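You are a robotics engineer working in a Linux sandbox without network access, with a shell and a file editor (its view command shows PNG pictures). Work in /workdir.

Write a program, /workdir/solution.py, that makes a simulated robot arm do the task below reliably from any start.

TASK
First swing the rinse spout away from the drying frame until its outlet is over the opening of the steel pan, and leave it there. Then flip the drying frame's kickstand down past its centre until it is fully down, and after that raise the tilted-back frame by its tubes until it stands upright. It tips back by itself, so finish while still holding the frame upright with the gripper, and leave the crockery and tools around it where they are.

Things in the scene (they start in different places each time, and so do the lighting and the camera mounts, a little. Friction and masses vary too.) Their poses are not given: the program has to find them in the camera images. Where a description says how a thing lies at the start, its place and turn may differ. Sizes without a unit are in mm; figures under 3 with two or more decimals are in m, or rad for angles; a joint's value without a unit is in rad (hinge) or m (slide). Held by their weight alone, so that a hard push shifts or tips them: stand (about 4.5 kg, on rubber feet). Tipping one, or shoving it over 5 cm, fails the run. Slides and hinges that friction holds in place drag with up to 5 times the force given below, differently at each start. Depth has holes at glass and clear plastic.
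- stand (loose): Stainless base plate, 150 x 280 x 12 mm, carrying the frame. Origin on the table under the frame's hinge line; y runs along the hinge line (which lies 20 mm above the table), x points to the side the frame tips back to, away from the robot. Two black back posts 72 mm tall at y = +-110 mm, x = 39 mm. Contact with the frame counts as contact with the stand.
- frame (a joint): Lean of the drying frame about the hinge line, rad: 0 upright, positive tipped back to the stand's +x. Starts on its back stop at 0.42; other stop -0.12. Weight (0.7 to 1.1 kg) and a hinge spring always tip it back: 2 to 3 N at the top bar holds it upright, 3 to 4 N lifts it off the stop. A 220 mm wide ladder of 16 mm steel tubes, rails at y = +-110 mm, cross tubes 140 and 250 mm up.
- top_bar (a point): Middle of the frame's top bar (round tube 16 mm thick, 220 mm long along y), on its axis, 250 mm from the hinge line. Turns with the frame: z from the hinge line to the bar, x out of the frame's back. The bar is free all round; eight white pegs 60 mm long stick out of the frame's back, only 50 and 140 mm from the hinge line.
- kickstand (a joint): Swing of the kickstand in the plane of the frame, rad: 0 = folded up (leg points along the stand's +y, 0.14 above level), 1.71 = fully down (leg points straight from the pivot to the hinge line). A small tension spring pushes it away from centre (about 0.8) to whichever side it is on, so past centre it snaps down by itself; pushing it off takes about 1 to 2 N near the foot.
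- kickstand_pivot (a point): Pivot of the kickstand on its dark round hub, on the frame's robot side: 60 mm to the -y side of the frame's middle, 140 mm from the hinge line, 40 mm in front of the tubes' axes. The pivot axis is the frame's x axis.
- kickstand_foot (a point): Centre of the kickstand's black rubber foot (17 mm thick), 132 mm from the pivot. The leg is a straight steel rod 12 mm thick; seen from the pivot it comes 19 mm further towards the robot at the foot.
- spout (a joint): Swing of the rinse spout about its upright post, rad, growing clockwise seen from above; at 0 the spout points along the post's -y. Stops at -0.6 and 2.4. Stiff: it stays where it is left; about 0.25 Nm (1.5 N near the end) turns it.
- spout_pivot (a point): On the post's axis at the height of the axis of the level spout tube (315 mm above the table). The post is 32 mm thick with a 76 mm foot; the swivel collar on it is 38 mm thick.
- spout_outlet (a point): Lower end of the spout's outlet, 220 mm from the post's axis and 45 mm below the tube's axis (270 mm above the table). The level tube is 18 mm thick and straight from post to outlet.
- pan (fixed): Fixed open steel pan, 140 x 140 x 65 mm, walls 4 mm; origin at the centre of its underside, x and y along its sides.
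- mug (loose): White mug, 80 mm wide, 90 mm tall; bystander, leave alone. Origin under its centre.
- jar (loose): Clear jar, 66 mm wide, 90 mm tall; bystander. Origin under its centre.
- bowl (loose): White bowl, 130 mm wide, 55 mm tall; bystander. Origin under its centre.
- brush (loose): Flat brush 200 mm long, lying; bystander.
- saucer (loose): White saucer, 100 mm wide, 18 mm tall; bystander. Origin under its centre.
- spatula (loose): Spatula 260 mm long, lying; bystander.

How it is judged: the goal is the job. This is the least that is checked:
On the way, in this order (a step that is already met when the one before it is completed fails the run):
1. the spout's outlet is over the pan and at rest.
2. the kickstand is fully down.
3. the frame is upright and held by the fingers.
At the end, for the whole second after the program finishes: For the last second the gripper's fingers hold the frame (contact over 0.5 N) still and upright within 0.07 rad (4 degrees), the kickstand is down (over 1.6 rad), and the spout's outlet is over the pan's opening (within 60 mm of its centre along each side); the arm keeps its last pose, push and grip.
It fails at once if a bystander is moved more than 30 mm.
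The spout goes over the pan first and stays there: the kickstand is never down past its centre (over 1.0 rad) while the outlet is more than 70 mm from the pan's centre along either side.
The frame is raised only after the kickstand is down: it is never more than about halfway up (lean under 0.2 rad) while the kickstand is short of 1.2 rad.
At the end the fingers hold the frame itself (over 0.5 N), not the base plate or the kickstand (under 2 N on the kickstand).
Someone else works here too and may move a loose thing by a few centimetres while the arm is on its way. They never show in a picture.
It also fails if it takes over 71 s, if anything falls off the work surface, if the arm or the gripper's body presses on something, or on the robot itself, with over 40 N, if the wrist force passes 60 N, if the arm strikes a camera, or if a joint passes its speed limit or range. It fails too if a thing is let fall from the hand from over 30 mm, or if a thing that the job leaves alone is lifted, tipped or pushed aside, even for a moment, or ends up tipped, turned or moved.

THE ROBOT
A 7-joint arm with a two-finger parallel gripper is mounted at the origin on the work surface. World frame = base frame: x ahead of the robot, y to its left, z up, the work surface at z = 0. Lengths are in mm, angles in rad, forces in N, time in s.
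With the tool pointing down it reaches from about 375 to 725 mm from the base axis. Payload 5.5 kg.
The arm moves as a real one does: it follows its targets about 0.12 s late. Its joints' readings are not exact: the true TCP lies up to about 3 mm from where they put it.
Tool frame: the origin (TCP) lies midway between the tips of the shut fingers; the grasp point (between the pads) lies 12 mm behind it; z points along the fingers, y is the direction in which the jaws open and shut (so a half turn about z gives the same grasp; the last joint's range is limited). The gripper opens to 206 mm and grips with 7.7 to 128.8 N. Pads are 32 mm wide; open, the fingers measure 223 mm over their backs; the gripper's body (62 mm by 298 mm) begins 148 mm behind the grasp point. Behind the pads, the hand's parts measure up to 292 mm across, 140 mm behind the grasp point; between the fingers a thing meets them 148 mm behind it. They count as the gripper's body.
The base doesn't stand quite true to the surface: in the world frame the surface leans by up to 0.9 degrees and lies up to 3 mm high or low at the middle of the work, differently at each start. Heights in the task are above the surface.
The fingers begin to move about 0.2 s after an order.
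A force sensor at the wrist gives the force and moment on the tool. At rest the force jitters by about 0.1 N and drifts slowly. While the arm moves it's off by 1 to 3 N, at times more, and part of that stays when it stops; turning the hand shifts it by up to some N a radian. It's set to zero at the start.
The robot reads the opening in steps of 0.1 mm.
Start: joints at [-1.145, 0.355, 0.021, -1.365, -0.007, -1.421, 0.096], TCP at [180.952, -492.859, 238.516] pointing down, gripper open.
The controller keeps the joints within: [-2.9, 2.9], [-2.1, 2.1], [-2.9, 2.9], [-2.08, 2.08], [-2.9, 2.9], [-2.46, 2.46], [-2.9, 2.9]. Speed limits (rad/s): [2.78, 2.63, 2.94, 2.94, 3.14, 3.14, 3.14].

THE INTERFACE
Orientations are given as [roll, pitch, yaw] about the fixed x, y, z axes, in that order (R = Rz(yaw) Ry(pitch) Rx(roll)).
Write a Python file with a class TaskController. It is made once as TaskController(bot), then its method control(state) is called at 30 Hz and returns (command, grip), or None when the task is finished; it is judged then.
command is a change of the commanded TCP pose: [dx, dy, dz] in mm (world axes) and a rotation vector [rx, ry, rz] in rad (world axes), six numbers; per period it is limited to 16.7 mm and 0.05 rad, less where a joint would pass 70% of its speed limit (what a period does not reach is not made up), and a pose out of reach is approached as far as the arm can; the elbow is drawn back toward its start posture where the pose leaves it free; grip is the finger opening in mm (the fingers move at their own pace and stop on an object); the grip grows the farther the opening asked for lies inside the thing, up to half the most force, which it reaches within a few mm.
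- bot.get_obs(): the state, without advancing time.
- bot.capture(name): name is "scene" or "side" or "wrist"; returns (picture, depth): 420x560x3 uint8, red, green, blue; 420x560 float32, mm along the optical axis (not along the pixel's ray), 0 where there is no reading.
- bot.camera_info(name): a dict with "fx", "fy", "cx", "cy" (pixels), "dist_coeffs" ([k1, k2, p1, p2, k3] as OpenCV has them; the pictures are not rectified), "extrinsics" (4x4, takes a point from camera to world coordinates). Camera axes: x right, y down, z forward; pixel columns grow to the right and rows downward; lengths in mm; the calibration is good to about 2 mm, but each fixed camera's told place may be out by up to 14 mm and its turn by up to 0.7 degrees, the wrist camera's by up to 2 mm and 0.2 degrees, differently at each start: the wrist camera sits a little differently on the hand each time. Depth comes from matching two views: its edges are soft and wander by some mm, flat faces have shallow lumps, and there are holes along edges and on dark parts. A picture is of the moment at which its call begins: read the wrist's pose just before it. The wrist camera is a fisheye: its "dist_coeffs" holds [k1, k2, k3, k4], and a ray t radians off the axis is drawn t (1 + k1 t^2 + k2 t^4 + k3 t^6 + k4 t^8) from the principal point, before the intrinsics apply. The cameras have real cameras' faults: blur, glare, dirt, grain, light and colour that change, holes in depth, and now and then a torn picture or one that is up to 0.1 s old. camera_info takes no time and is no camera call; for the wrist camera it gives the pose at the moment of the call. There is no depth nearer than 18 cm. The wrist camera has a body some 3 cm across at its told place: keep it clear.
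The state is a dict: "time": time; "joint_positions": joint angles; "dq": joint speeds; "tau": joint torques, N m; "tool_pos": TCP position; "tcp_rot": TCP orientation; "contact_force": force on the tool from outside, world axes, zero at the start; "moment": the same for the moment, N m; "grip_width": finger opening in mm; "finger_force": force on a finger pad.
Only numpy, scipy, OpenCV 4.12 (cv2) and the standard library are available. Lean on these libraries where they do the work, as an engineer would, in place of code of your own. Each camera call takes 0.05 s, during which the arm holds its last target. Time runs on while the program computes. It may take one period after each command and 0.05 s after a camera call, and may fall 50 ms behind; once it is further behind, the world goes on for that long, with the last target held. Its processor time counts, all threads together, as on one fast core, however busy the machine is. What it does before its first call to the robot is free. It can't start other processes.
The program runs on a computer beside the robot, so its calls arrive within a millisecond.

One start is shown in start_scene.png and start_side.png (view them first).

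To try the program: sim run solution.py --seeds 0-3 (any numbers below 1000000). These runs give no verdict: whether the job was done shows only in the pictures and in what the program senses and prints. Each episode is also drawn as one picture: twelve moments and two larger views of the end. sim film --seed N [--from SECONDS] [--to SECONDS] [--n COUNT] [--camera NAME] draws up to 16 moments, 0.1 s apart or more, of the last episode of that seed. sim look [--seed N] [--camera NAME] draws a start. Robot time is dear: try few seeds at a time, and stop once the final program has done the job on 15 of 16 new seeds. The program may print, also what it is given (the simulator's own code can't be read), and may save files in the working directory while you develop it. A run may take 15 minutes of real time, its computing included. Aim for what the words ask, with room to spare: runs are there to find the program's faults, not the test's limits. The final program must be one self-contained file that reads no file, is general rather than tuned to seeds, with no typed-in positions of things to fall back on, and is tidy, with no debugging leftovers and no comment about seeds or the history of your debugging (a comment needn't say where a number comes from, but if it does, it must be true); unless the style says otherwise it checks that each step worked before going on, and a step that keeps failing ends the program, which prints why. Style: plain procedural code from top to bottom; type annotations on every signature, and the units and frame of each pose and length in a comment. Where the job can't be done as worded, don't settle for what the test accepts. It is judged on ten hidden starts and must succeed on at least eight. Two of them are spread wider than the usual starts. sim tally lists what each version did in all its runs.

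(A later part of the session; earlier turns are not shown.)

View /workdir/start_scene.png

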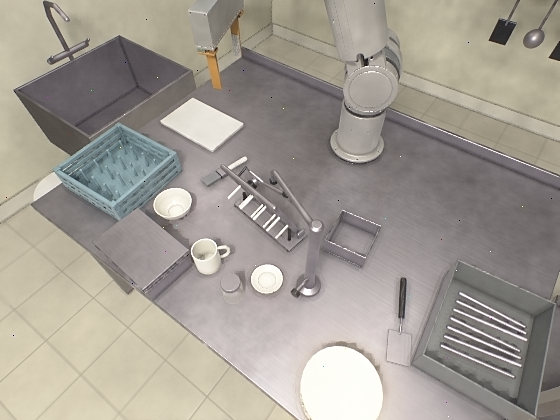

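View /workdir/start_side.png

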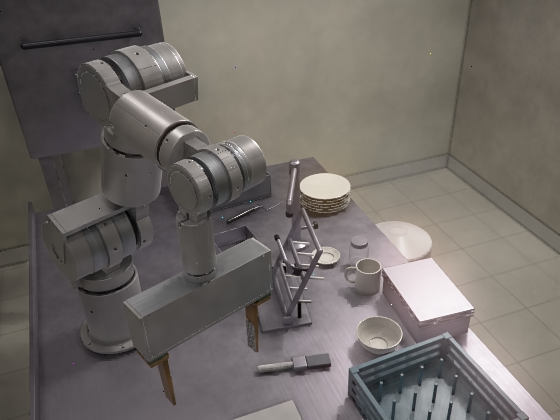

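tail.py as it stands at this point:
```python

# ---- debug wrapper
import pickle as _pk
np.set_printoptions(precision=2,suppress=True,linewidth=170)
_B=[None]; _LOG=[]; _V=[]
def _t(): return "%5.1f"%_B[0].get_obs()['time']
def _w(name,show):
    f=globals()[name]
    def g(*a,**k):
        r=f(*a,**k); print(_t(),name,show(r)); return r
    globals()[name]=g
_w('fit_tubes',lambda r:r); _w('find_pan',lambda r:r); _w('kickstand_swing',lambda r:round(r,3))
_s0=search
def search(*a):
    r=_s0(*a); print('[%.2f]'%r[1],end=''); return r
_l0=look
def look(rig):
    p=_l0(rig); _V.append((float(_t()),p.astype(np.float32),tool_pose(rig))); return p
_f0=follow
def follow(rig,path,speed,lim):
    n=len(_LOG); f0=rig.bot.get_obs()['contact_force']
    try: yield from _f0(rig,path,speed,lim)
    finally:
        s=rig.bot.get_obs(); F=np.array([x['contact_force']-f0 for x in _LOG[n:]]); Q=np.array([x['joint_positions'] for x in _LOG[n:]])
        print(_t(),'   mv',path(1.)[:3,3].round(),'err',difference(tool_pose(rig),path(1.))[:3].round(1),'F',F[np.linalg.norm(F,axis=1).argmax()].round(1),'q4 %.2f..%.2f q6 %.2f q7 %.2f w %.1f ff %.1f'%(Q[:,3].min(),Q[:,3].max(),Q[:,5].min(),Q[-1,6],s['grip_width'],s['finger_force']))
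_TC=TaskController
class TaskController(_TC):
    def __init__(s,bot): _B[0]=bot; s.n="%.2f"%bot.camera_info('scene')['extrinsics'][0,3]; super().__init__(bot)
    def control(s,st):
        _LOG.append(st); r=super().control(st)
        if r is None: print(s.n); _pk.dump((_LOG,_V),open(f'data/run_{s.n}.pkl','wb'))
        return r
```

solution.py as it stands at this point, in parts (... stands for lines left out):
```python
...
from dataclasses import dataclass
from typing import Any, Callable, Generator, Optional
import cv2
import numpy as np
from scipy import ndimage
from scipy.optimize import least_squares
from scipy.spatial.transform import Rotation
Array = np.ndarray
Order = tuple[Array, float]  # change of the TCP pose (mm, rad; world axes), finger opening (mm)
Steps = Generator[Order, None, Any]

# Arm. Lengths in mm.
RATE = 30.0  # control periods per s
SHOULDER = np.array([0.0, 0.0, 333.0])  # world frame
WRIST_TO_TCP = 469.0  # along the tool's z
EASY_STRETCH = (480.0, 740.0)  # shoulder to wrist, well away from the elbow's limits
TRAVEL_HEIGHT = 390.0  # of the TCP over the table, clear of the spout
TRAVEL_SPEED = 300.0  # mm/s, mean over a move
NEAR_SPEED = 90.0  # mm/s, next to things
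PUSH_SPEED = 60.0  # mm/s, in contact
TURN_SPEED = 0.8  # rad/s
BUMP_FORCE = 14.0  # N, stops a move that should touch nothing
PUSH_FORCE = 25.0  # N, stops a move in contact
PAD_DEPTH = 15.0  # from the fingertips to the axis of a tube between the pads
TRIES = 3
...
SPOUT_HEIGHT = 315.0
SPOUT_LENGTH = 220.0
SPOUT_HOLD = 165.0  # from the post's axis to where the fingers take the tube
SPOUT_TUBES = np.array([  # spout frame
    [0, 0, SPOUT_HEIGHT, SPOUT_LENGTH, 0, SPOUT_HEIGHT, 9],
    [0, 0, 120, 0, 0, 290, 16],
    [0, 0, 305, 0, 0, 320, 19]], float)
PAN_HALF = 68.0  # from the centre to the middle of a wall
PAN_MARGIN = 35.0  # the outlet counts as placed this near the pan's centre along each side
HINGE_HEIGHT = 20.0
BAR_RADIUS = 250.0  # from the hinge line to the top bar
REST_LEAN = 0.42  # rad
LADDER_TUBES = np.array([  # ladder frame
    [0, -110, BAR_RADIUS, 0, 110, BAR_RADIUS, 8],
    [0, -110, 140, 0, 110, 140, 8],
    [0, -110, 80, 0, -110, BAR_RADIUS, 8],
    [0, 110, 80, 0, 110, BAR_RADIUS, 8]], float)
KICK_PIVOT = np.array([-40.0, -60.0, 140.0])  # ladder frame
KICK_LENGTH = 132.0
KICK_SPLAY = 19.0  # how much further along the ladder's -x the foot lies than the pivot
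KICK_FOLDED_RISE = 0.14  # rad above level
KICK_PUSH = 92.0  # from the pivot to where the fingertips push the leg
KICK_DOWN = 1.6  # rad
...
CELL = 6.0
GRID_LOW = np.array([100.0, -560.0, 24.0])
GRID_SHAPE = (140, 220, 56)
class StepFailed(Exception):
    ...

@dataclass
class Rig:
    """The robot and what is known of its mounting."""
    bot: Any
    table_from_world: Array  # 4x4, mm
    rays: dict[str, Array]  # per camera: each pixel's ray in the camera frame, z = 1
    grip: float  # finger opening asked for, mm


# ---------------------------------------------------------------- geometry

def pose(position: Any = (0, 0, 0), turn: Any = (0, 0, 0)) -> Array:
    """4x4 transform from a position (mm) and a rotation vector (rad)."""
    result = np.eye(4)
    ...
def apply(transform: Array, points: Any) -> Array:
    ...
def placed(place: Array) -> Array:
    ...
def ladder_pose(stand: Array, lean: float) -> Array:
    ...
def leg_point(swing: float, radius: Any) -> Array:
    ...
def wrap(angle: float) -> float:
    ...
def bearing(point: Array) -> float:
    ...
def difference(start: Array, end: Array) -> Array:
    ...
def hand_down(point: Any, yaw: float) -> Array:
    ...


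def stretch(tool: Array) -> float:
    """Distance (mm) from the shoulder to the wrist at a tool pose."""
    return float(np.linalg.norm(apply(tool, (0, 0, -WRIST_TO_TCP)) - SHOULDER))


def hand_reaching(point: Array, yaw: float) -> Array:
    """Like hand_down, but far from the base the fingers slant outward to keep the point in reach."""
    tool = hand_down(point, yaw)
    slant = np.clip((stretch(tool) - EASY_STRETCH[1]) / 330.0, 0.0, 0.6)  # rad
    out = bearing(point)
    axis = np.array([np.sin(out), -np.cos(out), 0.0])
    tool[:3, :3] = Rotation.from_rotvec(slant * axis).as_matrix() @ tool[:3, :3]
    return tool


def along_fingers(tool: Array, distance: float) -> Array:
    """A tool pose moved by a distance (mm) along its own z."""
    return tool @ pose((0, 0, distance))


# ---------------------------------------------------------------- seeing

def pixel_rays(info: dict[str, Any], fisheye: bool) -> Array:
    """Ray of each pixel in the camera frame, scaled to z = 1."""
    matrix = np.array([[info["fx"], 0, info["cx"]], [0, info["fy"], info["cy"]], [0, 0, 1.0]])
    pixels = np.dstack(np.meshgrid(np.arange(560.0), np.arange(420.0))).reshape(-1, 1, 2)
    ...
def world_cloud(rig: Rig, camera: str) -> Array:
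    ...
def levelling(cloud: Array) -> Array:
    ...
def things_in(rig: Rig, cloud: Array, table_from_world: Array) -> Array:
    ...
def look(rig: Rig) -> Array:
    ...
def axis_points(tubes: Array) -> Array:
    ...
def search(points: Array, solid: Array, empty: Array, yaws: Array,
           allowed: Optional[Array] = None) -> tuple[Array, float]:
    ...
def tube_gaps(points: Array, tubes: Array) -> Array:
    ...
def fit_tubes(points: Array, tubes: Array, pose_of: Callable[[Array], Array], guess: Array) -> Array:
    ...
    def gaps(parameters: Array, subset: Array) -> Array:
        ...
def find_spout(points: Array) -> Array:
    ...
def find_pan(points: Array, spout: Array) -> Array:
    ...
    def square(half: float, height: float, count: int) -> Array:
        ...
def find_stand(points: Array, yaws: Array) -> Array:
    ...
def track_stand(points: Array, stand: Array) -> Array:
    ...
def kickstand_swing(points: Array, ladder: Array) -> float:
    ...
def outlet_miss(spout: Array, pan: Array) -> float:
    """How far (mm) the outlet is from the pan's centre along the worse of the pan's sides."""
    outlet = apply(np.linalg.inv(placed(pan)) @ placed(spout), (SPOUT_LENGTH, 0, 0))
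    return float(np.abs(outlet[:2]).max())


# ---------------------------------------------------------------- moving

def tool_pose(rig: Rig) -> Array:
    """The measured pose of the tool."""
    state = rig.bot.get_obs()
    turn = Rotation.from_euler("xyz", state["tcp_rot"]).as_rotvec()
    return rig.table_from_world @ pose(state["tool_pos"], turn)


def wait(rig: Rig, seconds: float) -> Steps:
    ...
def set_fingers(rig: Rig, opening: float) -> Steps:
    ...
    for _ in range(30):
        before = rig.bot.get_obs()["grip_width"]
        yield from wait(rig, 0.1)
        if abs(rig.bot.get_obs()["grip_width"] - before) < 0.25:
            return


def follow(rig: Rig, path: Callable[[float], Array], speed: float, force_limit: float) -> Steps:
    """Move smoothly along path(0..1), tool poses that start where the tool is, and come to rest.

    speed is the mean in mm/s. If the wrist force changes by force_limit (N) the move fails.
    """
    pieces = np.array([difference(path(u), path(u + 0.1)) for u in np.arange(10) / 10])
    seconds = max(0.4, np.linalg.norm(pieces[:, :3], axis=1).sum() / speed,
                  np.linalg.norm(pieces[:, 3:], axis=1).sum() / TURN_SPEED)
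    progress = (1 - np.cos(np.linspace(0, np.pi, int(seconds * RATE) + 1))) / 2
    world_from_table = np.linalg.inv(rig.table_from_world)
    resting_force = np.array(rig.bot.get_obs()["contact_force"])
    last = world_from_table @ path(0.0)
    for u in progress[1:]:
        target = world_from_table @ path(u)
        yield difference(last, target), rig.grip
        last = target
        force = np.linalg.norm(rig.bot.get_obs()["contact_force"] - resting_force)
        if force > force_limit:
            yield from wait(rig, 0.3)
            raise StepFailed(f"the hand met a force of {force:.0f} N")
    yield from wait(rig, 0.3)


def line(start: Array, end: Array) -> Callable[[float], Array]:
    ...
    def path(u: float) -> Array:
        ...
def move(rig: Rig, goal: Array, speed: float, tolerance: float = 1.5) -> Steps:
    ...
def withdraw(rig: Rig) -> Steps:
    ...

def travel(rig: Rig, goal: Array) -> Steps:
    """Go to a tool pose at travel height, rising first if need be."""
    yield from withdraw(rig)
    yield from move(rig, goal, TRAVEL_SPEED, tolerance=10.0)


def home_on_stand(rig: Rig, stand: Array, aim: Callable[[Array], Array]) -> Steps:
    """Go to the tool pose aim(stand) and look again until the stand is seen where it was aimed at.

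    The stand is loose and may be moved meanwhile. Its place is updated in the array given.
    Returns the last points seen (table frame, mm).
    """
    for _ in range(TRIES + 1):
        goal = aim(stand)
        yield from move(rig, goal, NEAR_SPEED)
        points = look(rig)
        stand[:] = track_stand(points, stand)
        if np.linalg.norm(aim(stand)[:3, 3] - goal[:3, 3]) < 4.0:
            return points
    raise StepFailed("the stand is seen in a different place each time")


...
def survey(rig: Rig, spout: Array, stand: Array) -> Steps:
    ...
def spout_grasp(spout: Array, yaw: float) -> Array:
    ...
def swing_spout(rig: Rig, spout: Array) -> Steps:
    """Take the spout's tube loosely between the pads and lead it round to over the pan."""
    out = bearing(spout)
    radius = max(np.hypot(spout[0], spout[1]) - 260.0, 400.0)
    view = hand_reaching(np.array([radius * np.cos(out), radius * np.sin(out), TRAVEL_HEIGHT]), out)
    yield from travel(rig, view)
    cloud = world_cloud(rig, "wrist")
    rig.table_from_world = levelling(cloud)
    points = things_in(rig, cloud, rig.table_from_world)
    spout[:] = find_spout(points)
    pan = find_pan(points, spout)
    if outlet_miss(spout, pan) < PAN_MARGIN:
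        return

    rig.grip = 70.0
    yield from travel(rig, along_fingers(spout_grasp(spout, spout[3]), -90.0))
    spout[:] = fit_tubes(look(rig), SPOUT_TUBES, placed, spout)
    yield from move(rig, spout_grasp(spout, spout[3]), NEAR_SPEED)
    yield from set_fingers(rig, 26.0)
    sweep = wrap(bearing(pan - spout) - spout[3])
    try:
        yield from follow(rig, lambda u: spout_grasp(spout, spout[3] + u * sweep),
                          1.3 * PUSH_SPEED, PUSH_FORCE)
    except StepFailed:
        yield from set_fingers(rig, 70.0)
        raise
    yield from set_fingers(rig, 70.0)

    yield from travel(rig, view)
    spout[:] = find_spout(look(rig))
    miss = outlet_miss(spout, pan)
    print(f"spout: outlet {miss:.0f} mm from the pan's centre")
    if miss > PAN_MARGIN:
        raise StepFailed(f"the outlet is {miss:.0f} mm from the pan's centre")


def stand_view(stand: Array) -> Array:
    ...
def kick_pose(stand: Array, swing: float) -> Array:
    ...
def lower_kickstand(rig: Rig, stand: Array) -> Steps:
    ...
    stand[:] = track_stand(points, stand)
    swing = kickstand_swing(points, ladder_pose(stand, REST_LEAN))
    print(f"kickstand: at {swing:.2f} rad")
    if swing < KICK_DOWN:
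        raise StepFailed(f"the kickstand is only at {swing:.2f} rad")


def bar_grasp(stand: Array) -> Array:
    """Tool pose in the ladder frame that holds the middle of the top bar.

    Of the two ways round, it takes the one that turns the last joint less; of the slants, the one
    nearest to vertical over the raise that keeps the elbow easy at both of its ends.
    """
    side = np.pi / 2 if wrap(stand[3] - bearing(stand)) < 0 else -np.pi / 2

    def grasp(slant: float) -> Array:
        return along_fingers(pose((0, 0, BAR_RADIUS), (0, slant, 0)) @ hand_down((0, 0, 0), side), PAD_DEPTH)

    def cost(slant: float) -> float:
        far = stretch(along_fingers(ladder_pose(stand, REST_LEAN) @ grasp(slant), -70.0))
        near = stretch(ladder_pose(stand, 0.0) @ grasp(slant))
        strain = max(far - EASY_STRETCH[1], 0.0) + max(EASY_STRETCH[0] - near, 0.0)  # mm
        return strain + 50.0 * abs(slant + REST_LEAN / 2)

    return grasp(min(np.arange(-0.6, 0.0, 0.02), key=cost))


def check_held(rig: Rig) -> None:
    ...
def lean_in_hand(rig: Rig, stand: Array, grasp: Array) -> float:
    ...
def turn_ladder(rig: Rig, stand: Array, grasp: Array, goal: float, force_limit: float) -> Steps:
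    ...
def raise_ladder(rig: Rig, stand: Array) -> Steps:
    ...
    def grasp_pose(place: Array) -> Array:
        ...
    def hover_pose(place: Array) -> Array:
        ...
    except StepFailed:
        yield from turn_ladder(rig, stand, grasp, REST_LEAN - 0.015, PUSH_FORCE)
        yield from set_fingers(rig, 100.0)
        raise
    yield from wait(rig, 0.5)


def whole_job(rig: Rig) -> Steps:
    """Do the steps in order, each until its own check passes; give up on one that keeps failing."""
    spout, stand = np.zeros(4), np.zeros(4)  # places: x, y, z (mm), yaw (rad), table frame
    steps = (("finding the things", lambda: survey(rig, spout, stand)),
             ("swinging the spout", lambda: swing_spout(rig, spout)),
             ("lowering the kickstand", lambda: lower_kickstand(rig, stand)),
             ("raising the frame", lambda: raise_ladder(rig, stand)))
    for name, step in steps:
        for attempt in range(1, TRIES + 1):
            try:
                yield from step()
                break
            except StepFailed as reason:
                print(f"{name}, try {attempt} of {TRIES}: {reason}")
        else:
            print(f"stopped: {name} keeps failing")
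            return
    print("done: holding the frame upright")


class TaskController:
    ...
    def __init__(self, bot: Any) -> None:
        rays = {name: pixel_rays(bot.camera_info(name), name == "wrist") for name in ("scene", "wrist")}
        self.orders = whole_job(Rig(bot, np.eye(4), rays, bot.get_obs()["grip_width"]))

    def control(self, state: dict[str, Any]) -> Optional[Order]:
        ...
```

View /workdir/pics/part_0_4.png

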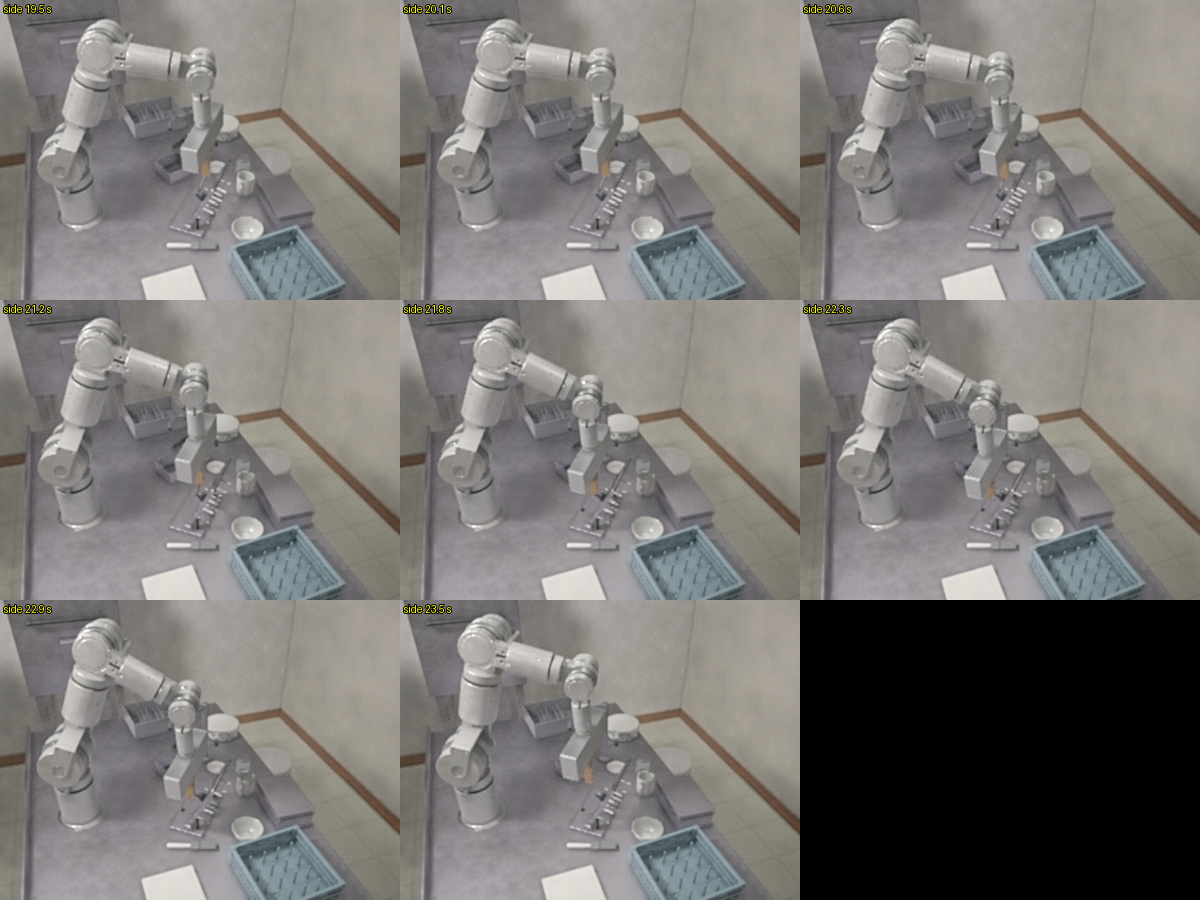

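```bash
cd /workdir; cat > ed.py <<'E'
s=open('solution.py').read()
def rep(a,b):
    global s
    assert s.count(a)==1,a
    s=s.replace(a,b)
def between(a,b,new):
    global s
    i=s.index(a); j=s.index(b,i); s=s[:i]+new+s[j:]
rep("EASY_STRETCH = (480.0, 740.0)  # shoulder to wrist, well away from the elbow's limits","EASY_STRETCH = 740.0  # shoulder to wrist, with the elbow still well bent")
rep("PAN_MARGIN = 35.0","PAN_MARGIN = 45.0")
rep("TRIES = 3","""OPEN_WIDTH = 90.0  # finger opening to come down over a tube
LOOSE_WIDTH = 25.0  # finger opening that leads a tube along without clamping it
TRIES = 3""")
rep("    grip: float  # finger opening asked for, mm\n","    target: Array  # the tool pose last commanded, world frame, mm\n    grip: float  # finger opening asked for, mm\n")
between("def hand_reaching","def along_fingers",'''def hand_reaching(point: Array, yaw: float) -> Array:
    """Like hand_down, but far from the base the fingers slant outward to keep the point in reach.

    The jaws' travel stays square to the level direction given by yaw.
    """
    tool = hand_down(point, yaw)
    slant = np.clip((stretch(tool) - EASY_STRETCH) / 330.0, 0.0, 0.6)  # rad
    out = bearing(point)
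    z = np.array([np.sin(slant) * np.cos(out), np.sin(slant) * np.sin(out), -np.cos(slant)])
    y = np.cross(z, tool[:3, 0])
    y /= np.linalg.norm(y)
    tool[:3, :3] = np.column_stack([np.cross(y, z), y, z])
    return tool


''')
between("def tool_pose","def wait",'''def world_tool(state: dict[str, Any]) -> Array:
    """The measured pose of the tool in the world frame."""
    return pose(state["tool_pos"], Rotation.from_euler("xyz", state["tcp_rot"]).as_rotvec())


def tool_pose(rig: Rig) -> Array:
    """The measured pose of the tool."""
    return rig.table_from_world @ world_tool(rig.bot.get_obs())


def target_pose(rig: Rig) -> Array:
    """The commanded pose of the tool."""
    return rig.table_from_world @ rig.target


def force_change(rig: Rig, before: Array) -> float:
    """Size (N) of the change of the wrist force since an earlier reading."""
    return float(np.linalg.norm(rig.bot.get_obs()["contact_force"] - before))


''')
between("def follow","def line",'''def close_around(rig: Rig) -> Steps:
    """Close the fingers to a loose fit round a tube; open them again if they push hard on it."""
    before = np.array(rig.bot.get_obs()["contact_force"])
    for opening in [*np.linspace(rig.grip, 45.0, 10), *np.linspace(45.0, LOOSE_WIDTH, 15), *[LOOSE_WIDTH] * 9]:
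        rig.grip = float(opening)
        yield from wait(rig, 1 / RATE)
        if force_change(rig, before) > BUMP_FORCE:
            yield from set_fingers(rig, OPEN_WIDTH)
            raise StepFailed("the tube is not midway between the fingers")


def follow(rig: Rig, path: Callable[[float], Array], speed: float, force_limit: float) -> Steps:
    """Move smoothly along path(0..1), tool poses that start at the present target, and come to rest.

    speed is the mean in mm/s. If the wrist force changes by force_limit (N) the move fails.
    """
    pieces = np.array([difference(path(u), path(u + 0.1)) for u in np.arange(10) / 10])
    seconds = max(0.4, np.linalg.norm(pieces[:, :3], axis=1).sum() / speed,
                  np.linalg.norm(pieces[:, 3:], axis=1).sum() / TURN_SPEED)
    progress = (1 - np.cos(np.linspace(0, np.pi, int(seconds * RATE) + 1))) / 2
    world_from_table = np.linalg.inv(rig.table_from_world)
    before = np.array(rig.bot.get_obs()["contact_force"])
    for u in progress[1:]:
        last, rig.target = rig.target, world_from_table @ path(u)
        yield difference(last, rig.target), rig.grip
        force = force_change(rig, before)
        if force > force_limit:
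            touched = tool_pose(rig)
            yield from back_to(rig, world_from_table @ touched)
            raise StepFailed(f"the hand met a force of {force:.0f} N")
    yield from wait(rig, 0.35)


''')
rep('''            touched = tool_pose(rig)
            yield from back_to(rig, world_from_table @ touched)
''','''            yield from halt(rig)
''')
rep("def follow(",'''def halt(rig: Rig) -> Steps:
    """Take the target, which runs ahead of the arm, back to where the tool is now."""
    here = world_tool(rig.bot.get_obs())
    share = difference(rig.target, here) / 3
    for _ in range(3):
        yield share, rig.grip
    rig.target = here
    yield from wait(rig, 0.3)


def follow(''')
between("def move(","def home_on_stand",'''def move(rig: Rig, goal: Array, speed: float) -> Steps:
    """Go straight to a tool pose through free space; make up for what the controller left out."""
    for _ in range(TRIES):
        yield from follow(rig, line(target_pose(rig), goal), speed, BUMP_FORCE)
        error = difference(tool_pose(rig), goal)
        if np.linalg.norm(error[:3]) < 6.0 and np.linalg.norm(error[3:]) < 0.03:
            return
        yield from wait(rig, 0.2)
        rig.target = world_tool(rig.bot.get_obs())
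    raise StepFailed(f"the arm stops {np.linalg.norm(error[:3]):.0f} mm short of its goal")


def travel(rig: Rig, goal: Array) -> Steps:
    """Go to a high tool pose, first drawing the fingers back along their own line to travel height."""
    tool = target_pose(rig)
    rise = TRAVEL_HEIGHT - tool[2, 3]
    if rise > 20:
        yield from follow(rig, line(tool, along_fingers(tool, rise / tool[2, 2])), 2 * NEAR_SPEED, PUSH_FORCE)
    yield from move(rig, goal, TRAVEL_SPEED)


''')
rep("    rig.grip = 70.0\n","    rig.grip = OPEN_WIDTH\n")
rep("    yield from set_fingers(rig, 26.0)\n","    yield from close_around(rig)\n")
s=s.replace("set_fingers(rig, 70.0)","set_fingers(rig, OPEN_WIDTH)")
between("def bar_grasp","def whole_job",'''def bar_grasp(stand: Array, lean: float, side: float) -> Array:
    """Tool pose with the middle of the top bar between the pads at a lean (rad).

    side is the yaw (rad) of the tool's x axis in the stand frame. The bar lies deeper between the
    fingers the more the ladder leans, so that the pad's friction helps to lift it.
    """
    point = apply(ladder_pose(stand, lean), (0, 0, BAR_RADIUS))
    return along_fingers(hand_reaching(point, stand[3] + side), PAD_DEPTH + 6.0 * lean / REST_LEAN)


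def turn_ladder(rig: Rig, stand: Array, side: float, goal: float) -> Steps:
    """Lead the top bar round the hinge line, from where the hand has it to a lean (rad)."""
    bar = apply(np.linalg.inv(placed(stand)) @ target_pose(rig), (0, 0, -PAD_DEPTH))  # stand frame
    start = np.arctan2(bar[0], bar[2] - HINGE_HEIGHT)
    yield from follow(rig, lambda u: bar_grasp(stand, start + u * (goal - start), side),
                      0.7 * PUSH_SPEED, PUSH_FORCE)


def clamp_bar(rig: Rig) -> Steps:
    """Close the fingers on the top bar until they grip it lightly."""
    for opening in np.arange(15.5, 13.0, -0.25):  # mm
        yield from set_fingers(rig, float(opening))
        state = rig.bot.get_obs()
        if state["finger_force"] > 6.0 and state["grip_width"] < 20.0:
            return
    raise StepFailed("the top bar is not between the pads")


def raise_ladder(rig: Rig, stand: Array) -> Steps:
    """Lead the top bar upright loosely between the pads, then grip it and keep hold.

    Clamped on the way, the ladder would pass every small error of the arm's path on to the stand.
    """
    side = np.pi / 2 if wrap(stand[3] - bearing(stand)) < 0 else -np.pi / 2  # less turn of the wrist
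    start = REST_LEAN - 0.008  # rad, so that the closing fingers do not press the ladder on its stop
    rig.grip = OPEN_WIDTH
    yield from travel(rig, along_fingers(bar_grasp(stand, start, side), -150.0))
    yield from home_on_stand(rig, stand, lambda place: along_fingers(bar_grasp(place, start, side), -65.0))
    yield from home_on_stand(rig, stand, lambda place: bar_grasp(place, start, side))
    yield from close_around(rig)
    try:
        yield from turn_ladder(rig, stand, side, 0.0)
        yield from wait(rig, 0.5)
        yield from set_fingers(rig, 18.0)
        yield from clamp_bar(rig)
        seen = fit_tubes(look(rig), LADDER_TUBES, lambda p: ladder_pose(p[:4], p[4]), np.append(stand, 0.0))
        print(f"frame: held at a lean of {seen[4]:.3f} rad")
        if abs(seen[4]) > UPRIGHT:
            raise StepFailed(f"the frame leans by {seen[4]:.2f} rad")
    except StepFailed:
        yield from set_fingers(rig, LOOSE_WIDTH)
        yield from turn_ladder(rig, stand, side, REST_LEAN)
        yield from set_fingers(rig, OPEN_WIDTH)
        raise
    yield from wait(rig, 0.5)


''')
rep("REST_LEAN = 0.42  # rad\n","REST_LEAN = 0.42  # rad\nUPRIGHT = 0.06  # rad, the most lean that counts as upright\n")
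rep('''        self.orders = whole_job(Rig(bot, np.eye(4), rays, bot.get_obs()["grip_width"]))''','''        state = bot.get_obs()
        self.orders = whole_job(Rig(bot, np.eye(4), rays, world_tool(state), state["grip_width"]))''')
open('solution.py','w').write(s)
E
python3 ed.py; sed -i "s/if r is None: print(s.n);/if r is None: print(s.n,'end F',st['contact_force'],'w',st['grip_width'],'ff',st['finger_force']);/" tail.py; cat solution.py tail.py > dbg.py; time sim run dbg.py --seeds 13,6,4
```

```text
seed 13: ran (70.18 s, 0.87 s of it while the program computed)
  peaks (forces smoothed over 0.04 s; joint_speed as a share of its limit): {'wrist_N': 7.07, 'joint_speed': 0.49}; upsets: ['stand was moved 32 mm at 17.5 s']
  printed:
    [0.99]  0.3 fit_tubes [604.52 343.74  -0.23  -1.71]
    [0.85]  0.4 fit_tubes [424.67  76.58  -8.09   0.46]
      1.6    mv [ 181. -493.  390.] err [-0.4 -0.1 -0.6] F [ 0.   0.4 -2.7] q4 -1.37..-0.93 q6 -1.85 q7 0.12 w 205.7 ff 0.0
      4.3    mv [379. 215. 390.] err [ 0.2  2.2 -0.4] F [ 1.9 -2.8  0.8] q4 -1.57..-0.94 q6 -1.85 q7 0.17 w 205.7 ff 0.0
    [0.99]  4.6 fit_tubes [611.78 335.13  -1.28  -1.68]
    [0.96]  4.6 find_pan [409.  337.    0.    0.3]
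      6.1    mv [588. 170. 389.] err [0.1 3.1 0.5] F [ 3.   1.1 -0.7] q4 -1.34..-0.81 q6 -1.87 q7 -0.96 w 90.0 ff 0.0
      6.3 fit_tubes [612.05 337.04  -2.92  -1.69]
      7.6    mv [594. 173. 297.] err [ 1.1  0.7 -0.9] F [ 0.7 -1.5 -1.4] q4 -1.07..-0.81 q6 -1.87 q7 -0.99 w 90.0 ff 0.0
     12.1    mv [447. 337. 297.] err [ 0.7 -1.6 -0.2] F [-4.5 -3.7  0.4] q4 -1.17..-1.01 q6 -1.67 q7 0.74 w 25.0 ff 1.3
     13.8    mv [447. 337. 390.] err [ 1.2  2.  -0.3] F [-0.8 -1.  -4.6] q4 -1.08..-0.75 q6 -1.93 q7 0.77 w 90.0 ff 0.0
     14.7    mv [379. 215. 390.] err [0.2 2.5 0.1] F [2.7 4.3 0. ] q4 -1.20..-0.77 q6 -1.93 q7 0.12 w 90.0 ff 0.0
    [0.99] 14.9 fit_tubes [611.19 335.5   -1.33   3.15]
    spout: outlet 18 mm from the pan's centre
     15.9    mv [371.  28. 382.] err [-0.9 -1.3 -0. ] F [ 0.4  5.7 -0.2] q4 -1.33..-1.19 q6 -1.80 q7 -0.27 w 0.4 ff 0.0
    [0.98] 16.1 fit_tubes [433.59  68.06  -2.28   0.46]
     16.1 kickstand_swing -0.059
     18.6    mv [453.  96. 215.] err [ 0.1 -0.4  0.1] F [ 1.2 -0.2  1.1] q4 -1.48..-1.33 q6 -1.76 q7 -0.35 w 0.4 ff 0.0
    [0.87] 18.8 fit_tubes [416.01  42.53  -2.68   0.47]
     19.6    mv [435.  70. 214.] err [ 1.1  2.3 -0.5] F [-1.2 -1.5  0.6] q4 -1.54..-1.49 q6 -1.41 q7 -0.40 w 0.4 ff 0.0
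    [0.96] 19.8 fit_tubes [415.8   41.98  -2.82   0.46]
     22.7    mv [402.  14.  91.] err [ 0.7  0.9 -0.1] F [ 1.2 -1.8  1.6] q4 -1.83..-1.54 q6 -1.40 q7 -0.59 w 0.4 ff 0.0
     24.7    mv [422. -27. 390.] err [-1.   0.1 -1.2] F [-0.8  1.  -2.6] q4 -1.83..-1.09 q6 -1.90 q7 -0.52 w 0.4 ff 0.0
     25.4    mv [362.  -7. 387.] err [-0.3 -0.5 -0.4] F [-5.3  2.5  0.6] q4 -1.38..-1.09 q6 -1.90 q7 -0.36 w 0.4 ff 0.0
    [0.98] 25.6 fit_tubes [415.31  42.61  -1.88   0.47]
     25.6 kickstand_swing 1.717
    kickstand: at 1.72 rad
     27.9    mv [505.  88. 376.] err [-0.7 -1.5 -0.2] F [-1.9  2.8  0.1] q4 -1.36..-0.98 q6 -1.82 q7 1.38 w 90.0 ff 0.0
     29.2    mv [505.  88. 291.] err [-0.1  1.3 -0.6] F [ 0.1 -1.6 -1.4] q4 -1.25..-0.98 q6 -1.82 q7 1.37 w 90.0 ff 0.0
    [0.62] 29.3 fit_tubes [413.14  42.4   -2.21   0.46]
     30.4    mv [503.  87. 226.] err [ 0.8 -0.1 -0.2] F [ 0.2 -0.2  2. ] q4 -1.41..-1.25 q6 -1.57 q7 1.37 w 90.0 ff 0.0
    [0.58] 30.6 fit_tubes [413.69  42.96  -2.26   0.46]
     34.5    mv [414.  43. 253.] err [ 0.9  0.6 -0.4] F [3.3 3.9 4.3] q4 -1.59..-1.41 q6 -1.41 q7 1.32 w 25.0 ff 1.0
     36.1 fit_tubes [380.82  27.69   0.92   0.46   0.14]
    frame: held at a lean of 0.143 rad
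     39.4    mv [505.  88. 225.] err [-0.   0.5 -0.4] F [1.  0.7 5.1] q4 -1.59..-1.41 q6 -1.41 q7 1.37 w 25.0 ff 0.0
    raising the frame, try 1 of 3: the frame leans by 0.14 rad
     41.4    mv [505.  88. 390.] err [-0.4  0.4 -0.7] F [-0.6 -0.6 -2.8] q4 -1.41..-0.94 q6 -1.86 q7 1.40 w 90.0 ff 0.0
     42.2    mv [503.  87. 376.] err [1.1 2.1 0.8] F [ 1.  -0.2  1.4] q4 -1.01..-0.95 q6 -1.86 q7 1.40 w 90.0 ff 0.0
     43.4    mv [503.  87. 291.] err [-0.1  0.4 -1.2] F [ 0.8 -0.7  2.4] q4 -1.26..-1.01 q6 -1.82 q7 1.39 w 90.0 ff 0.0
    [0.63] 43.6 fit_tubes [413.34  42.72  -2.13   0.46]
     44.7    mv [503.  87. 226.] err [0.8 0.8 0.1] F [ 0.5 -0.4  2.1] q4 -1.42..-1.26 q6 -1.57 q7 1.38 w 90.0 ff 0.0
    [0.59] 44.9 fit_tubes [413.63  43.13  -2.29   0.46]
     48.8    mv [414.  43. 253.] err [ 1.   0.6 -0.4] F [ 4.7 -0.4  2. ] q4 -1.60..-1.41 q6 -1.41 q7 1.32 w 25.0 ff 1.0
     50.4 fit_tubes [380.99  26.14   1.01   0.45   0.14]
    frame: held at a lean of 0.144 rad
     53.7    mv [505.  88. 225.] err [-0.   0.5 -0.4] F [ 2.9 -1.9  3.3] q4 -1.59..-1.41 q6 -1.41 q7 1.37 w 25.0 ff 0.0
    raising the frame, try 2 of 3: the frame leans by 0.14 rad
     55.8    mv [505.  88. 390.] err [-0.4  0.4 -0.7] F [-0.3  0.  -3.5] q4 -1.41..-0.94 q6 -1.86 q7 1.40 w 90.0 ff 0.0
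     56.5    mv [503.  88. 376.] err [1.1 2.1 0.8] F [-0.9  0.6  1.5] q4 -1.01..-0.95 q6 -1.86 q7 1.40 w 90.0 ff 0.0
     57.8    mv [503.  88. 291.] err [-0.1  0.4 -1.2] F [0.2 0.7 1.9] q4 -1.26..-1.01 q6 -1.82 q7 1.39 w 90.0 ff 0.0
    [0.65] 58.0 fit_tubes [413.46  42.34  -2.13   0.46]
     59.0    mv [503.  87. 226.] err [0.8 0.7 0.2] F [0.6 0.4 2.3] q4 -1.42..-1.26 q6 -1.57 q7 1.38 w 90.0 ff 0.0
    [0.61] 59.2 fit_tubes [413.68  43.1   -2.29   0.46]
     63.1    mv [414.  43. 253.] err [ 1.   0.6 -0.4] F [ 4.8 -0.4  3.1] q4 -1.60..-1.41 q6 -1.41 q7 1.32 w 25.0 ff 1.0
     64.7 fit_tubes [379.92  26.01   1.17   0.45   0.15]
    frame: held at a lean of 0.148 rad
     68.0    mv [505.  88. 225.] err [-0.   0.5 -0.4] F [ 2.9 -2.2  2.6] q4 -1.59..-1.41 q6 -1.41 q7 1.37 w 25.0 ff 0.0
    raising the frame, try 3 of 3: the frame leans by 0.15 rad
    stopped: raising the frame keeps failing
    1085.98 end F [ 0.15 -0.05 -0.  ] w 89.964 ff 0.0
seed 6: stopped at 71.00 s: out of time (71.0 s, 0.83 s of it while the program computed)
  peaks (forces smoothed over 0.04 s; joint_speed as a share of its limit): {'wrist_N': 8.92, 'joint_speed': 0.77}
  printed:
    [0.99]  0.3 fit_tubes [575.42 362.84  -1.4   -1.28]
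    [0.89]  0.4 fit_tubes [596.32 -45.43  -4.32   0.4 ]
      1.6    mv [ 181. -493.  390.] err [-0.4 -0.1 -0.8] F [0.1 0.2 3.1] q4 -1.37..-0.93 q6 -1.85 q7 0.12 w 205.7 ff 0.0
      4.3    mv [355. 224. 390.] err [-0.3  1.8 -0.3] F [-2.9 -2.4  0.1] q4 -1.59..-0.94 q6 -1.85 q7 0.15 w 205.7 ff 0.0
    [1.00]  4.6 fit_tubes [569.94 357.28  -0.49  -1.27]
    [0.97]  4.6 find_pan [349.  349.    0.    0.3]
      6.6    mv [607. 196. 389.] err [-0.3  3.1 -0.7] F [ 0.5 -2.3  1.4] q4 -1.38..-0.84 q6 -1.78 q7 -1.35 w 90.0 ff 0.0
      6.7 fit_tubes [569.05 358.16  -1.65  -1.27]
      8.1    mv [619. 201. 299.] err [1.2 0.8 0.7] F [-0.7  0.1  2.1] q4 -1.07..-0.84 q6 -1.78 q7 -1.38 w 90.0 ff 0.0
     13.4    mv [404. 351. 298.] err [ 0.9  0.2 -0.2] F [ 7.8 -2.   4.5] q4 -1.21..-0.97 q6 -1.69 q7 0.76 w 25.0 ff 2.5
     15.0    mv [404. 351. 390.] err [ 0.7  1.7 -0.1] F [-1.1  0.3 -4.6] q4 -1.14..-0.82 q6 -1.91 q7 0.79 w 90.0 ff 0.0
     16.0    mv [355. 224. 390.] err [0.4 2.3 0.1] F [ 1.3  4.  -0.4] q4 -1.21..-0.84 q6 -1.91 q7 0.11 w 90.0 ff 0.0
    [1.00] 16.2 fit_tubes [568.54 357.93  -1.16  -3.08]
    spout: outlet 4 mm from the pan's centre
     17.8    mv [540. -91. 386.] err [-1.7 -2.6  0.8] F [-0.5  3.5 -0.4] q4 -1.20..-0.84 q6 -1.83 q7 -0.49 w 0.4 ff 0.0
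    [0.98] 18.0 fit_tubes [586.42 -47.31  -3.18   0.38]
     18.0 kickstand_swing -0.059
     20.5    mv [608. -21. 214.] err [ 0.1 -0.8  0.7] F [-0.5  0.4  1.6] q4 -0.97..-0.85 q6 -1.83 q7 -0.39 w 0.4 ff 0.0
    [0.94] 20.7 fit_tubes [587.42 -47.64  -2.55   0.38]
     23.6    mv [571. -75.  92.] err [ 0.2  0.2 -0.1] F [-0.2 -1.2  2.4] q4 -1.31..-0.97 q6 -1.62 q7 -0.53 w 0.4 ff 0.0
     25.6    mv [ 588. -117.  390.] err [1.4 3.  2.8] F [-1.3 -3.6  2.3] q4 -1.31..-0.17 q6 -2.31 q7 -0.37 w 0.4 ff 0.0
     26.4    mv [530. -92. 387.] err [-11.6   5.3  -1.6] F [7.3 3.2 0.7] q4 -0.96..-0.31 q6 -2.29 q7 -0.35 w 0.4 ff 0.0
     27.3    mv [530. -92. 387.] err [ 2.1 -1.7 -2.3] F [ 1.7 -0.1 -0.1] q4 -0.98..-0.93 q6 -1.87 q7 -0.36 w 0.4 ff 0.0
    [0.97] 27.5 fit_tubes [586.44 -48.17  -2.88   0.38]
     27.5 kickstand_swing 1.693
    kickstand: at 1.69 rad
     29.8    mv [664. -10. 374.] err [-0.8 -3.8 -0.2] F [3.4 1.9 0.8] q4 -0.97..-0.55 q6 -1.88 q7 1.30 w 90.0 ff 0.0
     31.0    mv [674. -11. 290.] err [ 1.2  0.4 -0.7] F [-0.5  0.3 -2. ] q4 -0.87..-0.55 q6 -1.88 q7 1.30 w 90.0 ff 0.0
    [0.61] 31.2 fit_tubes [585.23 -46.94  -2.33   0.37]
     32.2    mv [681. -10. 226.] err [ 1.5 -2.  -0.6] F [0.4 0.2 1.7] q4 -1.02..-0.87 q6 -1.60 q7 1.30 w 90.0 ff 0.0
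    [0.57] 32.5 fit_tubes [585.73 -46.45  -2.24   0.37]
     36.5    mv [586. -46. 253.] err [ 0.9 -1.5 -0.5] F [8.7 1.9 6.1] q4 -1.09..-0.97 q6 -1.61 q7 1.24 w 25.0 ff 1.0
     38.0 fit_tubes [552.83 -60.03   0.63   0.38   0.14]
    frame: held at a lean of 0.139 rad
     41.4    mv [683.  -9. 225.] err [ 1.  -1.3 -0.6] F [1.8 5.3 5.2] q4 -1.09..-0.97 q6 -1.61 q7 1.31 w 25.0 ff 0.0
    raising the frame, try 1 of 3: the frame leans by 0.14 rad
     43.5    mv [663.  -9. 390.] err [ 1.1 -2.9  1.5] F [ 0.5  0.3 -3.4] q4 -1.03..-0.49 q6 -1.94 q7 1.32 w 90.0 ff 0.0
     44.2    mv [664. -10. 375.] err [ 2.  -0.5 -0. ] F [-1.4 -0.3  1. ] q4 -0.58..-0.50 q6 -1.94 q7 1.33 w 90.0 ff 0.0
     45.5    mv [674. -10. 291.] err [ 0.8 -1.4 -1. ] F [0.6 1.1 1.6] q4 -0.88..-0.58 q6 -1.88 q7 1.32 w 90.0 ff 0.0
    [0.62] 45.7 fit_tubes [585.35 -46.65  -2.3    0.37]
     46.7    mv [681. -10. 226.] err [ 1.7 -1.5 -0.4] F [0.2 0.4 1.6] q4 -1.03..-0.88 q6 -1.60 q7 1.31 w 90.0 ff 0.0
    [0.59] 46.9 fit_tubes [585.73 -46.92  -2.26   0.37]
     51.0    mv [586. -47. 253.] err [ 0.9 -1.5 -0.6] F [5.  5.7 4.7] q4 -1.09..-0.98 q6 -1.61 q7 1.24 w 25.0 ff 1.0
     52.5 fit_tubes [551.93 -59.43   0.76   0.37   0.14]
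    frame: held at a lean of 0.142 rad
     55.9    mv [683. -10. 225.] err [ 1.  -1.1 -0.6] F [2.2 2.3 6. ] q4 -1.09..-0.97 q6 -1.61 q7 1.31 w 25.0 ff 0.0
    raising the frame, try 2 of 3: the frame leans by 0.14 rad
     58.0    mv [663.  -9. 390.] err [ 1.1 -3.   1.4] F [-0.4 -1.  -3.5] q4 -1.03..-0.49 q6 -1.94 q7 1.32 w 90.0 ff 0.0
     58.7    mv [664. -10. 375.] err [ 2.  -0.5 -0. ] F [-0.8 -0.4  1.7] q4 -0.58..-0.50 q6 -1.94 q7 1.32 w 90.0 ff 0.0
     60.0    mv [674. -10. 291.] err [ 0.8 -1.4 -1. ] F [ 0.4 -0.  -1.8] q4 -0.88..-0.58 q6 -1.88 q7 1.32 w 90.0 ff 0.0
    [0.63] 60.1 fit_tubes [585.39 -46.91  -2.25   0.37]
     61.2    mv [681. -10. 226.] err [ 1.7 -1.5 -0.4] F [-0.8 -0.4 -1.5] q4 -1.03..-0.88 q6 -1.60 q7 1.31 w 90.0 ff 0.0
    [0.59] 61.4 fit_tubes [585.77 -46.85  -2.27   0.37]
     65.5    mv [586. -47. 253.] err [ 0.9 -1.5 -0.6] F [4.9 5.5 5.5] q4 -1.09..-0.98 q6 -1.61 q7 1.24 w 25.0 ff 1.0
     67.0 fit_tubes [545.38 -62.47   1.86   0.38   0.17]
    frame: held at a lean of 0.171 rad
     70.4    mv [683. -10. 225.] err [ 1.  -1.1 -0.6] F [2.9 3.1 5.3] q4 -1.09..-0.97 q6 -1.61 q7 1.31 w 25.0 ff 0.0
seed 4: ran (69.95 s, 0.98 s of it while the program computed)
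  peaks (forces smoothed over 0.04 s; joint_speed as a share of its limit): {'wrist_N': 6.03, 'joint_speed': 0.46}
  printed:
    [0.99]  0.4 fit_tubes [660.33 214.56  -1.08  -1.52]
    [0.95]  0.5 fit_tubes [ 494.58 -178.72    1.36   -0.68]
      1.6    mv [ 181. -493.  390.] err [-0.4 -0.1 -0.6] F [-0.4  0.7 -3. ] q4 -1.37..-0.93 q6 -1.85 q7 0.12 w 205.7 ff 0.0
      4.2    mv [413. 134. 390.] err [ 0.5  2.1 -0.4] F [ 5.1 -0.3 -0. ] q4 -1.51..-0.94 q6 -1.85 q7 0.16 w 205.7 ff 0.0
    [0.99]  4.4 fit_tubes [670.71 209.41   0.55  -1.5 ]
    [0.99]  4.4 find_pan [481.  139.    0.    0.3]
      6.4    mv [665.  44. 388.] err [ 1.1  3.5 -0.6] F [ 1.   3.1 -0.6] q4 -1.33..-0.94 q6 -1.77 q7 -1.38 w 90.0 ff 0.0
      6.6 fit_tubes [668.94 210.07  -0.37  -1.5 ]
      7.9    mv [684.  46. 300.] err [1.4 0.5 0.8] F [0.4 0.2 1.6] q4 -1.11..-0.94 q6 -1.62 q7 -1.40 w 90.0 ff 0.0
     12.1    mv [515. 152. 300.] err [ 1.3 -1.4 -0.4] F [-1.2 -4.9 -0.5] q4 -1.14..-0.97 q6 -1.68 q7 0.02 w 25.0 ff 0.8
     13.7    mv [515. 152. 390.] err [ 0.8  1.1 -0.2] F [-0.8 -0.3 -4.4] q4 -1.14..-0.84 q6 -1.89 q7 0.05 w 90.0 ff 0.0
     14.5    mv [413. 134. 390.] err [ 0.3  1.7 -0. ] F [5.8 2.6 1.4] q4 -1.19..-0.85 q6 -1.89 q7 0.12 w 90.0 ff 0.0
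    [0.77] 14.7 fit_tubes [667.76 208.09   0.59  -2.78]
    spout: outlet 21 mm from the pan's centre
     16.3    mv [ 428. -150.  391.] err [-2.6 -2.4  0.2] F [-3.2 -2.   0.5] q4 -1.19..-1.07 q6 -1.81 q7 0.42 w 0.4 ff 0.0
    [0.98] 16.5 fit_tubes [ 501.85 -172.03   -1.93   -0.7 ]
     16.5 kickstand_swing -0.059
     19.1    mv [ 535. -179.  215.] err [-0.7 -1.7  1. ] F [-0.2 -0.7 -2. ] q4 -1.31..-1.07 q6 -1.81 q7 0.32 w 0.4 ff 0.0
    [0.94] 19.3 fit_tubes [ 502.5  -171.53   -1.27   -0.7 ]
     22.2    mv [ 471. -170.   93.] err [-0.2  0.9 -0.7] F [-1.  -1.1  2.4] q4 -1.71..-1.31 q6 -1.36 q7 0.22 w 0.4 ff 0.0
     24.2    mv [ 442. -204.  390.] err [-0.9  0.4 -1.3] F [-0.7  1.  -2.4] q4 -1.71..-1.06 q6 -1.79 q7 0.28 w 0.4 ff 0.0
     25.0    mv [ 436. -142.  389.] err [ 0.2 -0.7  2.2] F [0.9 6.1 0.2] q4 -1.14..-1.06 q6 -1.81 q7 0.52 w 0.4 ff 0.0
    [0.98] 25.2 fit_tubes [ 501.94 -172.19   -2.34   -0.7 ]
     25.2 kickstand_swing 1.711
    kickstand: at 1.71 rad
     27.4    mv [ 579. -237.  376.] err [ 0.7  1.8 -1.6] F [3.1 0.8 0.6] q4 -1.13..-0.52 q6 -2.05 q7 -1.07 w 90.0 ff 0.0
     28.7    mv [ 579. -237.  291.] err [1.  0.1 0.6] F [-2.2 -0.6  1.8] q4 -0.89..-0.52 q6 -2.05 q7 -1.09 w 90.0 ff 0.0
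    [0.83] 28.9 fit_tubes [ 501.34 -170.01   -1.82   -0.7 ]
     29.9    mv [ 578. -235.  226.] err [ 0.5  0.1 -1.9] F [ 0.9 -0.1  1.9] q4 -1.07..-0.88 q6 -1.73 q7 -1.10 w 90.0 ff 0.0
    [0.67] 30.2 fit_tubes [ 502.05 -169.82   -1.02   -0.7 ]
     34.2    mv [ 502. -170.  254.] err [ 0.1  0.2 -0.5] F [ 4.5 -0.6 -0.7] q4 -1.30..-1.04 q6 -1.54 q7 -1.07 w 25.0 ff 1.0
     35.8 fit_tubes [ 528.79 -193.57    1.76   -0.7    -0.14]
    frame: held at a lean of -0.142 rad
     39.1    mv [ 580. -236.  226.] err [ 0.1  0.3 -0.4] F [2.5 1.9 0.7] q4 -1.30..-1.03 q6 -1.55 q7 -1.12 w 25.0 ff 0.0
    raising the frame, try 1 of 3: the frame leans by -0.14 rad
     41.1    mv [ 580. -236.  390.] err [2.  1.9 2.9] F [-0.5 -1.6  2.4] q4 -1.03..-0.29 q6 -2.16 q7 -1.11 w 90.0 ff 0.0
     41.9    mv [ 578. -235.  377.] err [ 0.4 -0.4 -1.4] F [ 2.2 -0.3  2.8] q4 -0.47..-0.32 q6 -2.16 q7 -1.09 w 90.0 ff 0.0
     43.1    mv [ 578. -235.  292.] err [ 0.1  1.2 -0.2] F [-1.2  0.3  1.9] q4 -0.86..-0.46 q6 -2.06 q7 -1.10 w 90.0 ff 0.0
    [0.83] 43.3 fit_tubes [ 501.65 -170.44   -1.54   -0.7 ]
     44.4    mv [ 578. -235.  227.] err [ 0.4  0.1 -1.8] F [ 1.1 -0.3  2.5] q4 -1.05..-0.86 q6 -1.73 q7 -1.11 w 90.0 ff 0.0
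    [0.67] 44.6 fit_tubes [ 502.03 -170.15   -0.94   -0.7 ]
     48.6    mv [ 502. -170.  254.] err [-0.   0.3 -0.5] F [ 4.2 -2.5 -4.5] q4 -1.30..-1.03 q6 -1.54 q7 -1.08 w 25.0 ff 1.1
     50.1 fit_tubes [ 524.7  -190.03    1.05   -0.7    -0.12]
    frame: held at a lean of -0.119 rad
     53.4    mv [ 580. -236.  226.] err [-0.1  0.3 -0.4] F [ 2.4  2.4 -2.6] q4 -1.30..-1.02 q6 -1.55 q7 -1.13 w 25.0 ff 0.0
    raising the frame, try 2 of 3: the frame leans by -0.12 rad
     55.5    mv [ 580. -236.  390.] err [2.2 1.8 2.9] F [-0.6 -0.2 -3. ] q4 -1.02..-0.28 q6 -2.16 q7 -1.12 w 90.0 ff 0.0
     56.2    mv [ 579. -235.  377.] err [ 0.4 -0.4 -1.4] F [-1.1 -1.4  2.6] q4 -0.47..-0.31 q6 -2.16 q7 -1.10 w 90.0 ff 0.0
     57.5    mv [ 579. -235.  292.] err [ 0.2  1.2 -0.2] F [-0.7 -0.9  1.1] q4 -0.86..-0.46 q6 -2.06 q7 -1.10 w 90.0 ff 0.0
    [0.82] 57.7 fit_tubes [ 501.78 -170.39   -1.56   -0.7 ]
     58.7    mv [ 578. -235.  227.] err [ 0.4  0.1 -1.9] F [ 0.9 -1.   2.1] q4 -1.05..-0.86 q6 -1.73 q7 -1.11 w 90.0 ff 0.0
    [0.67] 58.9 fit_tubes [ 502.09 -169.82   -0.88   -0.7 ]
     62.9    mv [ 502. -170.  254.] err [ 0.   0.3 -0.5] F [ 4.9 -3.5 -4.2] q4 -1.30..-1.03 q6 -1.54 q7 -1.07 w 25.0 ff 1.0
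     64.5 fit_tubes [ 523.4  -189.68    0.95   -0.7    -0.11]
    frame: held at a lean of -0.115 rad
     67.8    mv [ 580. -236.  226.] err [ 0.   0.3 -0.4] F [ 2.5  2.3 -2.4] q4 -1.30..-1.02 q6 -1.55 q7 -1.13 w 25.0 ff 0.0
    raising the frame, try 3 of 3: the frame leans by -0.11 rad
    stopped: raising the frame keeps failing
    1081.05 end F [3.83 0.28 0.2 ] w 89.964 ff 0.0
seed 4 drawn, picture: /workdir/pics/film_32_4.png
seed 6 drawn, picture: /workdir/pics/film_32_6.png
seed 13 drawn, picture: /workdir/pics/film_32_13.png
3 run

real	1m7.998s
user	0m0.033s
sys	0m0.000s
```

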